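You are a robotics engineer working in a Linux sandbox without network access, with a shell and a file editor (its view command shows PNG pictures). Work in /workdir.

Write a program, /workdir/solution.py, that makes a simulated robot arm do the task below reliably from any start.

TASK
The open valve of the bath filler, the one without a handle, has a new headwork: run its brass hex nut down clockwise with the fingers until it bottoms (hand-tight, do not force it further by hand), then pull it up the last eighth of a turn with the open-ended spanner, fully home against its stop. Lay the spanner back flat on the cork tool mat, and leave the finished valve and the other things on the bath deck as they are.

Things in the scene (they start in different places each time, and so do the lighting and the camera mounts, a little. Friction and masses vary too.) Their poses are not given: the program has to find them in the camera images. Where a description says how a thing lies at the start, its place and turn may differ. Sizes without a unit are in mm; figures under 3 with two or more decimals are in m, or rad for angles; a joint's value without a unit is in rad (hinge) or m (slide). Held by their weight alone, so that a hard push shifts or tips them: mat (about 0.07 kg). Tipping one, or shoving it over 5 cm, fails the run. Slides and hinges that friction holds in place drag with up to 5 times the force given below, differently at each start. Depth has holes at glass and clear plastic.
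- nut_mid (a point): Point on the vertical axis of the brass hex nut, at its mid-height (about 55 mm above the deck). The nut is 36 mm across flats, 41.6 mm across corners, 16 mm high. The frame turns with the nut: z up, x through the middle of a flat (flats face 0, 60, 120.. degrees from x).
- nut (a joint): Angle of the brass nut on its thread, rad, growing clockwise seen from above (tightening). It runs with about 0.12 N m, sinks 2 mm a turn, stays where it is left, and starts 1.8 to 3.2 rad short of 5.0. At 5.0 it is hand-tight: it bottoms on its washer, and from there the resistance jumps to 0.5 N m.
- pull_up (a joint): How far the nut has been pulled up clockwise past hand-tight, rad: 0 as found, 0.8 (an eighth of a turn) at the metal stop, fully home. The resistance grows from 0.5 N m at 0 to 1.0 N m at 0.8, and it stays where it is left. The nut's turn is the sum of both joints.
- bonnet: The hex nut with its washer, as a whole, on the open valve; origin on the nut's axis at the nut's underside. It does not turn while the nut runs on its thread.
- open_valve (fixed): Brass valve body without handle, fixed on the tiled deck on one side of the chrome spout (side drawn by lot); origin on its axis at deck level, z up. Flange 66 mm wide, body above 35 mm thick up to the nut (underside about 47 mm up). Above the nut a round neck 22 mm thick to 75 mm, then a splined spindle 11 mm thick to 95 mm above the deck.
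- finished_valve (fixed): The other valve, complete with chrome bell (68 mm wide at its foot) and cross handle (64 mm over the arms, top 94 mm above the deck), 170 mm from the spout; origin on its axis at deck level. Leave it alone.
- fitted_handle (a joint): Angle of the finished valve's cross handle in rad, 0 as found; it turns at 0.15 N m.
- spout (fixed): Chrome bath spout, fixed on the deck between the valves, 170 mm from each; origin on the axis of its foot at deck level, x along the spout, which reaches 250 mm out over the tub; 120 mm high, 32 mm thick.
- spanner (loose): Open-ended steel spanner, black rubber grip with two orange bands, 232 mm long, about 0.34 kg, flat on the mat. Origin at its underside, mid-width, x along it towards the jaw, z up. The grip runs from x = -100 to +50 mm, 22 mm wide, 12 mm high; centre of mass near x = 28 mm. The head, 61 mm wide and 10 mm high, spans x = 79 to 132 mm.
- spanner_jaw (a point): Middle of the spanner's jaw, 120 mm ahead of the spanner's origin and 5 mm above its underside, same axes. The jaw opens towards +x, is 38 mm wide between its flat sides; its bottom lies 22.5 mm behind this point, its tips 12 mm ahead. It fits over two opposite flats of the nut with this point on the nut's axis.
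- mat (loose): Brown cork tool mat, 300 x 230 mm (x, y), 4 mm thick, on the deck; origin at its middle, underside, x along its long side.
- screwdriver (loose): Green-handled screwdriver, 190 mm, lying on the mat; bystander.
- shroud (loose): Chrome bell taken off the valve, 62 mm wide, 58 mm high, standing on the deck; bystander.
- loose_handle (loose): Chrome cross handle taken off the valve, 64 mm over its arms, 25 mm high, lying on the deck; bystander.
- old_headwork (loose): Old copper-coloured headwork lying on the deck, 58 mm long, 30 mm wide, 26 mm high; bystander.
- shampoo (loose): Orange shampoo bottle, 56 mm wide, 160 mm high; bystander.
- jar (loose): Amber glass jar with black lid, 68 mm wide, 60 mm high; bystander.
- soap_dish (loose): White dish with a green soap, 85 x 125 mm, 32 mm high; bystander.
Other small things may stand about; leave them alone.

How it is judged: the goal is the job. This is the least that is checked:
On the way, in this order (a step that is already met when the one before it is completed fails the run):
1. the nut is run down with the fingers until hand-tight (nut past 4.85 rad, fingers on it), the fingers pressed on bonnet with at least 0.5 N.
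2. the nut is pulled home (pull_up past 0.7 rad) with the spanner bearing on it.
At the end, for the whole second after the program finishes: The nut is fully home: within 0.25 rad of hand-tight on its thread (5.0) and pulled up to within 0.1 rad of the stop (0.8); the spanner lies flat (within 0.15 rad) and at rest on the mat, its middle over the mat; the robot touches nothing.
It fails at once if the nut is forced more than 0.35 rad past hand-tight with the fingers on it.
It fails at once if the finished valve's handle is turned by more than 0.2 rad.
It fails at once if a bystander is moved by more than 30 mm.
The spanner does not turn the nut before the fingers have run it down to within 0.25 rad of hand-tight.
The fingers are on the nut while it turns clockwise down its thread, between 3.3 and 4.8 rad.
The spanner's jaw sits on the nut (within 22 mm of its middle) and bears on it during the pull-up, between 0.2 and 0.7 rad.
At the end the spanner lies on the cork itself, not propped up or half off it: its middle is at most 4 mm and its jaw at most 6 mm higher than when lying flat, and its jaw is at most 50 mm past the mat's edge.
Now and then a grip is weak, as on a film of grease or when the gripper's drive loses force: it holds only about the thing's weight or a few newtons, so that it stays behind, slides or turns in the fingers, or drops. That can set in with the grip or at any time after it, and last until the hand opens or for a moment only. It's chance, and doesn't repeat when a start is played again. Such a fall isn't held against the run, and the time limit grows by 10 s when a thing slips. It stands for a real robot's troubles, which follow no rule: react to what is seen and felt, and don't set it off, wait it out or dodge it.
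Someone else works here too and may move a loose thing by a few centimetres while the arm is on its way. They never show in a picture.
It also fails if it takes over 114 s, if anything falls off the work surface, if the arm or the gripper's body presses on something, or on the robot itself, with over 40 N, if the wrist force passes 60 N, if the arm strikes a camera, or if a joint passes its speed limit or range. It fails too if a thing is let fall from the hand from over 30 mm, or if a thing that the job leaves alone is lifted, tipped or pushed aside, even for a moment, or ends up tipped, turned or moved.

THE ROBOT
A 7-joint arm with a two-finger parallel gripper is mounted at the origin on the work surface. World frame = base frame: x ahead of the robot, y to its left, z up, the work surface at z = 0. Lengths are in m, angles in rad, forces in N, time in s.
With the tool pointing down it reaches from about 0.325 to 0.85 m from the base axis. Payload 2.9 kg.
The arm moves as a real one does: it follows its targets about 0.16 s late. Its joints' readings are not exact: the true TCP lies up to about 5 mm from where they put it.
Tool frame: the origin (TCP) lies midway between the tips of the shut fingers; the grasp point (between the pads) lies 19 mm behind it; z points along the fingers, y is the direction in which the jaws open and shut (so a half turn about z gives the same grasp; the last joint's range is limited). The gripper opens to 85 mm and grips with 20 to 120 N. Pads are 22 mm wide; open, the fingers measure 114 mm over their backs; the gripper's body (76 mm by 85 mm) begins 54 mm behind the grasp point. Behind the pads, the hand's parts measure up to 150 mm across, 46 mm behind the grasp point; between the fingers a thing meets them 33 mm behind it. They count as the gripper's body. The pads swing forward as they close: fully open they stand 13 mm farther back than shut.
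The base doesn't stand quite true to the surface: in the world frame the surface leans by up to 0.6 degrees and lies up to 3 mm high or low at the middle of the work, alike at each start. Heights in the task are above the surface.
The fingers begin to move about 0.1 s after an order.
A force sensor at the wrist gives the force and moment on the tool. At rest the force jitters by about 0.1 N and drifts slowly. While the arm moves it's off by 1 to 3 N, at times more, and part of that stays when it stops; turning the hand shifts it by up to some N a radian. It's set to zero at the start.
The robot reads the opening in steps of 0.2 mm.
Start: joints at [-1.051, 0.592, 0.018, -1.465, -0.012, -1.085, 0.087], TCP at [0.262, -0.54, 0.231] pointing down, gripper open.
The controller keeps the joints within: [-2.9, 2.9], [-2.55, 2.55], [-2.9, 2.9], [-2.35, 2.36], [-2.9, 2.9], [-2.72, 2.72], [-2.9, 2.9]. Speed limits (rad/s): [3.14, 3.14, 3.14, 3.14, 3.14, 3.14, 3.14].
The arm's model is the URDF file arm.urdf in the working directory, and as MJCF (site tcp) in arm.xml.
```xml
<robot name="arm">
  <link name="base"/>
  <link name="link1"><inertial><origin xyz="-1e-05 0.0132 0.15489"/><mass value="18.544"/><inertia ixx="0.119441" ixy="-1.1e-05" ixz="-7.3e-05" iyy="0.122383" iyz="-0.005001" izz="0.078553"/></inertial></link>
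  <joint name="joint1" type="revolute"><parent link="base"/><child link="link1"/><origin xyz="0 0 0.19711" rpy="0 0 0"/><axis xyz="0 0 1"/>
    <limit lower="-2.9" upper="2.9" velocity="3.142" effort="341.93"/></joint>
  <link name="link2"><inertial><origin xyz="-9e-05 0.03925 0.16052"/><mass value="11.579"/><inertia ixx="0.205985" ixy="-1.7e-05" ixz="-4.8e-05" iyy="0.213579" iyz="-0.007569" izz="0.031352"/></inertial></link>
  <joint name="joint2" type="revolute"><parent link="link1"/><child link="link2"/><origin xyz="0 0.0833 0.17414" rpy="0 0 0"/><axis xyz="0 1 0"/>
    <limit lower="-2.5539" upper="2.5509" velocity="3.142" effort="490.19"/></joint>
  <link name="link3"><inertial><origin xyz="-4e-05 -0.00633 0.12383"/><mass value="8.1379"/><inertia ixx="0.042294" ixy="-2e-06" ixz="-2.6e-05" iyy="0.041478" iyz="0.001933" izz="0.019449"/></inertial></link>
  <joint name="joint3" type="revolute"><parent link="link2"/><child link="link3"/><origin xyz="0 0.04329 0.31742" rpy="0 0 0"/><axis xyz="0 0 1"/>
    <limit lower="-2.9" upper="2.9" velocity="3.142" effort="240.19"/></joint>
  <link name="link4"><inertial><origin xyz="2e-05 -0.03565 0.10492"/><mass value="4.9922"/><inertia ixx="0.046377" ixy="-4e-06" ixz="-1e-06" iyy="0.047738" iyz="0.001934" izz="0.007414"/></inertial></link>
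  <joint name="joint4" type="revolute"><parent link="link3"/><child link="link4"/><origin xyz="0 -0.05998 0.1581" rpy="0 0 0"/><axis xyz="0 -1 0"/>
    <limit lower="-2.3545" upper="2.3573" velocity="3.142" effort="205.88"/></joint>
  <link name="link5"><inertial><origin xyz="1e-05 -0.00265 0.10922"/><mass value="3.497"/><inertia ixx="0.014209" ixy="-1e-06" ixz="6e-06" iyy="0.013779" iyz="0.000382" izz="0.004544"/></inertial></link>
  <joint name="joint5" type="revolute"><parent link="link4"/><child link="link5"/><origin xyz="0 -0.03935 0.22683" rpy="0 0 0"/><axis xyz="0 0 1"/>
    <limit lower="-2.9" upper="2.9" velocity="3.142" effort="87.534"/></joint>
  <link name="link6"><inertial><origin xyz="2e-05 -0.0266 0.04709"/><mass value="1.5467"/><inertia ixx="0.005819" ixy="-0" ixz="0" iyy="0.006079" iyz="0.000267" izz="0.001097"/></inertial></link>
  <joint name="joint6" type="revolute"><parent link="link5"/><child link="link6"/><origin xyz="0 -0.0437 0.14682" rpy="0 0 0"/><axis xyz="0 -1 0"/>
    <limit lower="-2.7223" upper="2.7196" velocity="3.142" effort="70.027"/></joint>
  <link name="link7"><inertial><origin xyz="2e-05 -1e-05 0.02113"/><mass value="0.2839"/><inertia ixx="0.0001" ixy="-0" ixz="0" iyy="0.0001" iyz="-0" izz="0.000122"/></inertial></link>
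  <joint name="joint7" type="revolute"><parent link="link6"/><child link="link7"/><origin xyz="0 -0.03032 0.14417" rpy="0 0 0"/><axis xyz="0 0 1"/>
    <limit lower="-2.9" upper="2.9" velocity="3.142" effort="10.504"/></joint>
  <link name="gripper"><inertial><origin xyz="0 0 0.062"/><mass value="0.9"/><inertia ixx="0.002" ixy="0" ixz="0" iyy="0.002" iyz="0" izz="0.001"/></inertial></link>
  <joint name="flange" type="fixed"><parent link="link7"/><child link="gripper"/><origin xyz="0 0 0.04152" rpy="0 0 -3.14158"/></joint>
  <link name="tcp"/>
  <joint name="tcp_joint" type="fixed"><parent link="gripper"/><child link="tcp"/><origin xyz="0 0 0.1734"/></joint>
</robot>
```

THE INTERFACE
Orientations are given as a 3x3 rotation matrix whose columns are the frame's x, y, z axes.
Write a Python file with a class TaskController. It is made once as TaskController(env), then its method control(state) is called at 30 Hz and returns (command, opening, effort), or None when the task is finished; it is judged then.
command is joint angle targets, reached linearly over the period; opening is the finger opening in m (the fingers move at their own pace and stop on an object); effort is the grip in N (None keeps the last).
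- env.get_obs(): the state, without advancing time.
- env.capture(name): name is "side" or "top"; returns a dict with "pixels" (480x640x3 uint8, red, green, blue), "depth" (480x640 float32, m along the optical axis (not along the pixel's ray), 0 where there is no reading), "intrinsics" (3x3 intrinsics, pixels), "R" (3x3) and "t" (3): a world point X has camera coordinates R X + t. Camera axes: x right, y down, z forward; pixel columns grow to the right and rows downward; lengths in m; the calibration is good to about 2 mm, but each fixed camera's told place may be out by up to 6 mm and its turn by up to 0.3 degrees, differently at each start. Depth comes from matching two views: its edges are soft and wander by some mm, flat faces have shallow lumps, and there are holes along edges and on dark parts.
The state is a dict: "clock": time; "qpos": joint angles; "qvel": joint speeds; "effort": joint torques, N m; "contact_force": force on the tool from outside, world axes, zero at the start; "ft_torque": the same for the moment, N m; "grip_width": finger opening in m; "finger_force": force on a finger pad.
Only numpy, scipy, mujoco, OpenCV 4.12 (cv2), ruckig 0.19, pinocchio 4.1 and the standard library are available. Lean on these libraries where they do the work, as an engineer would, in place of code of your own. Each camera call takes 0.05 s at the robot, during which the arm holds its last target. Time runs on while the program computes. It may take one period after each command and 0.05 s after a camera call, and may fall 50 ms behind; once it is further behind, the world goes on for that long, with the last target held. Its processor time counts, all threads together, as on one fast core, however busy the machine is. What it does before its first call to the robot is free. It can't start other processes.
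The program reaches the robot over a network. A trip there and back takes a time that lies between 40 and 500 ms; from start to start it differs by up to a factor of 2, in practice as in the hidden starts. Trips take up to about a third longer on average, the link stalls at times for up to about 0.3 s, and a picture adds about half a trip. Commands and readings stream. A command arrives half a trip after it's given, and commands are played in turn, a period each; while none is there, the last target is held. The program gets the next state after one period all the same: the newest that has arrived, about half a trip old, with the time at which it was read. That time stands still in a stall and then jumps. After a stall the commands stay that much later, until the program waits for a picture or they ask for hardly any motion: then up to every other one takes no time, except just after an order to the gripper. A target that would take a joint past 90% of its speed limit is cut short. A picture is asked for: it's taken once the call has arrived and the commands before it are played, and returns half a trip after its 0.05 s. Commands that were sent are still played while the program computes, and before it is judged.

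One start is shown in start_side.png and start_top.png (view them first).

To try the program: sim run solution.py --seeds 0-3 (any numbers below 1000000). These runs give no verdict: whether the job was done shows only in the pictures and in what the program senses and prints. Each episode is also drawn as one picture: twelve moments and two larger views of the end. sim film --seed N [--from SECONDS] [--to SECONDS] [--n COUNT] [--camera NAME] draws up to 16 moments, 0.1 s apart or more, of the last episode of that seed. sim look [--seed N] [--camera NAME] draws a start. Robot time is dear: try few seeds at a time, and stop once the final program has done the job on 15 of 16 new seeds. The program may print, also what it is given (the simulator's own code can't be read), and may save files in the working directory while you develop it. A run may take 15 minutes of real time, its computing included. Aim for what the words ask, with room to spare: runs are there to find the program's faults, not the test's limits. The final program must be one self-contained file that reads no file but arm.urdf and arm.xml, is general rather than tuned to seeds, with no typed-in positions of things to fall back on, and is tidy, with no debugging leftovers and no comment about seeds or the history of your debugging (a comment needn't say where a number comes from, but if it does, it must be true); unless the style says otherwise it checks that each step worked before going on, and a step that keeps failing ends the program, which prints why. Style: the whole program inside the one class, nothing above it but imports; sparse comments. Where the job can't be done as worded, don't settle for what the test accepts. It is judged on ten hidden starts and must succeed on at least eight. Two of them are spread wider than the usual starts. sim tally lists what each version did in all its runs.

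View /workdir/start_side.png

View /workdir/start_top.png

```bash
cd /workdir; ls -la; cat arm.xml; sim --help; sim run --help; nproc; python -V
```

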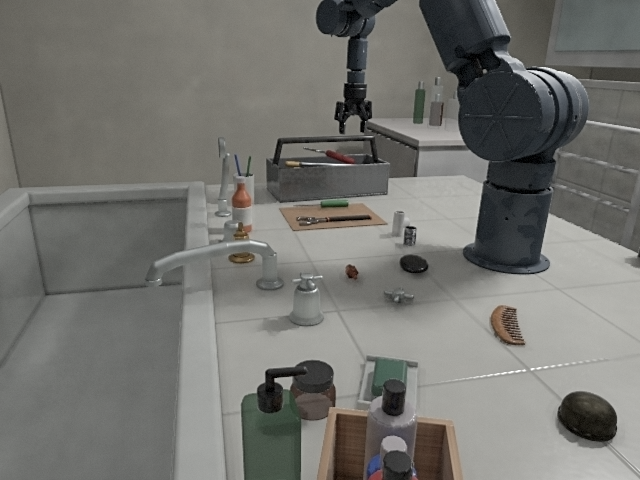

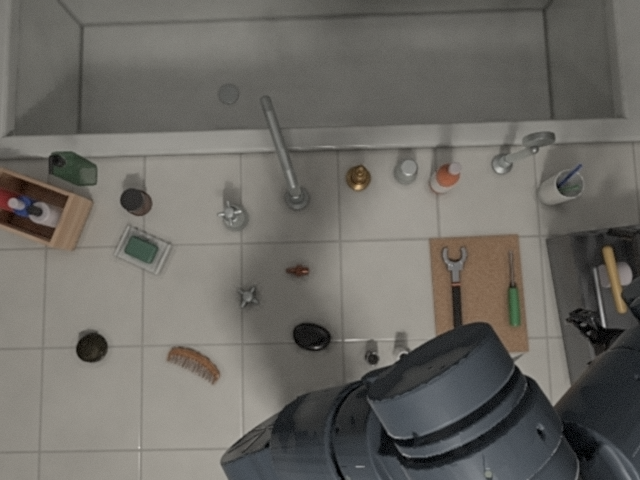

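```text
total 780
drwxr-xr-x  3 agent agent   4096 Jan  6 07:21 .
drwxr-xr-x 23 root  root    4096 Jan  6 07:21 ..
-rw-r--r--  1 agent agent   3506 Jan  1  1970 arm.urdf
-rw-r--r--  1 agent agent   2439 Jan  1  1970 arm.xml
drwxr-xr-x  2 agent agent   4096 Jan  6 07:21 pics
-rw-r--r--  1 agent agent 382015 Jan  1  1970 start_side.png
-rw-r--r--  1 agent agent 391770 Jan  1  1970 start_top.png
<mujoco model="arm">
  <compiler angle="radian" eulerseq="XYZ"/>
  <worldbody>
    <body name="link1" pos="0 0 0.19711" euler="0 0 0">
      <joint name="joint1" axis="0 0 1" range="-2.9 2.9" armature="8.77"/>
      <inertial pos="-1e-05 0.0132 0.15489" mass="18.544" fullinertia="0.119441 0.122383 0.078553 -1.1e-05 -7.3e-05 -0.005001"/>
      <body name="link2" pos="0 0.0833 0.17414" euler="0 0 0">
        <joint name="joint2" axis="0 1 0" range="-2.5539 2.5509" armature="25.7"/>
        <inertial pos="-9e-05 0.03925 0.16052" mass="11.579" fullinertia="0.205985 0.213579 0.031352 -1.7e-05 -4.8e-05 -0.007569"/>
        <body name="link3" pos="0 0.04329 0.31742" euler="0 0 0">
          <joint name="joint3" axis="0 0 1" range="-2.9 2.9" armature="4.81"/>
          <inertial pos="-4e-05 -0.00633 0.12383" mass="8.1379" fullinertia="0.042294 0.041478 0.019449 -2e-06 -2.6e-05 0.001933"/>
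          <body name="link4" pos="0 -0.05998 0.1581" euler="0 0 0">
            <joint name="joint4" axis="0 -1 0" range="-2.3545 2.3573" armature="4.63"/>
            <inertial pos="2e-05 -0.03565 0.10492" mass="4.9922" fullinertia="0.046377 0.047738 0.007414 -4e-06 -1e-06 0.001934"/>
            <body name="link5" pos="0 -0.03935 0.22683" euler="0 0 0">
              <joint name="joint5" axis="0 0 1" range="-2.9 2.9" armature="0.949"/>
              <inertial pos="1e-05 -0.00265 0.10922" mass="3.497" fullinertia="0.014209 0.013779 0.004544 -1e-06 6e-06 0.000382"/>
              <body name="link6" pos="0 -0.0437 0.14682" euler="0 0 0">
                <joint name="joint6" axis="0 -1 0" range="-2.7223 2.7196" armature="0.903"/>
                <inertial pos="2e-05 -0.0266 0.04709" mass="1.5467" fullinertia="0.005819 0.006079 0.001097 -0 0 0.000267"/>
                <body name="link7" pos="0 -0.03032 0.14417" euler="0 0 0">
                  <joint name="joint7" axis="0 0 1" range="-2.9 2.9" armature="0.0408"/>
                  <inertial pos="2e-05 -1e-05 0.02113" mass="0.2839" fullinertia="0.0001 0.0001 0.000122 -0 0 -0"/>
                  <body name="gripper" pos="0 0 0.04152" euler="0 0 -3.14158">
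                    <inertial pos="0 0 0.062" mass="0.9" diaginertia="0.002 0.002 0.001"/>
                    <site name="tcp" pos="0 0 0.1734"/>
                  </body>
                </body>
              </body>
            </body>
          </body>
        </body>
      </body>
    </body>
  </worldbody>
</mujoco>usage: sim [-h] {run,look,film,tally} ...

positional arguments:
  {run,look,film,tally}

options:
  -h, --help            show this help message and exit
usage: sim run [-h] [--seeds SEEDS] [--film] program

positional arguments:
  program

options:
  -h, --help     show this help message and exit
  --seeds SEEDS
  --film
4
Python 3.13.15
```

```bash
cd /workdir; sim look --help; sim film --help; for s in 1 2 3 4 5 6; do sim look --seed $s --camera top; done; ls pics; python -c "import matplotlib; print('mpl')"; python -c "import PIL; print('pil')"
```

```text
usage: sim look [-h] [--seed SEED] [--camera CAMERA]

options:
  -h, --help       show this help message and exit
  --seed SEED
  --camera CAMERA
usage: sim film [-h] [--seed SEED] [--from START] [--to STOP] [--n N]
                [--camera CAMERA]

options:
  -h, --help       show this help message and exit
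  --seed SEED
  --from START
  --to STOP
  --n N
  --camera CAMERA
picture: /workdir/pics/look_1.png
picture: /workdir/pics/look_2.png
picture: /workdir/pics/look_3.png
picture: /workdir/pics/look_4.png
picture: /workdir/pics/look_5.png
picture: /workdir/pics/look_6.png
look_1.png
look_2.png
look_3.png
look_4.png
look_5.png
look_6.png
pil
Traceback (most recent call last):
  File "<string>", line 1, in <module>
    import matplotlib; print('mpl')
    ^^^^^^^^^^^^^^^^^
ModuleNotFoundError: No module named 'matplotlib'
```

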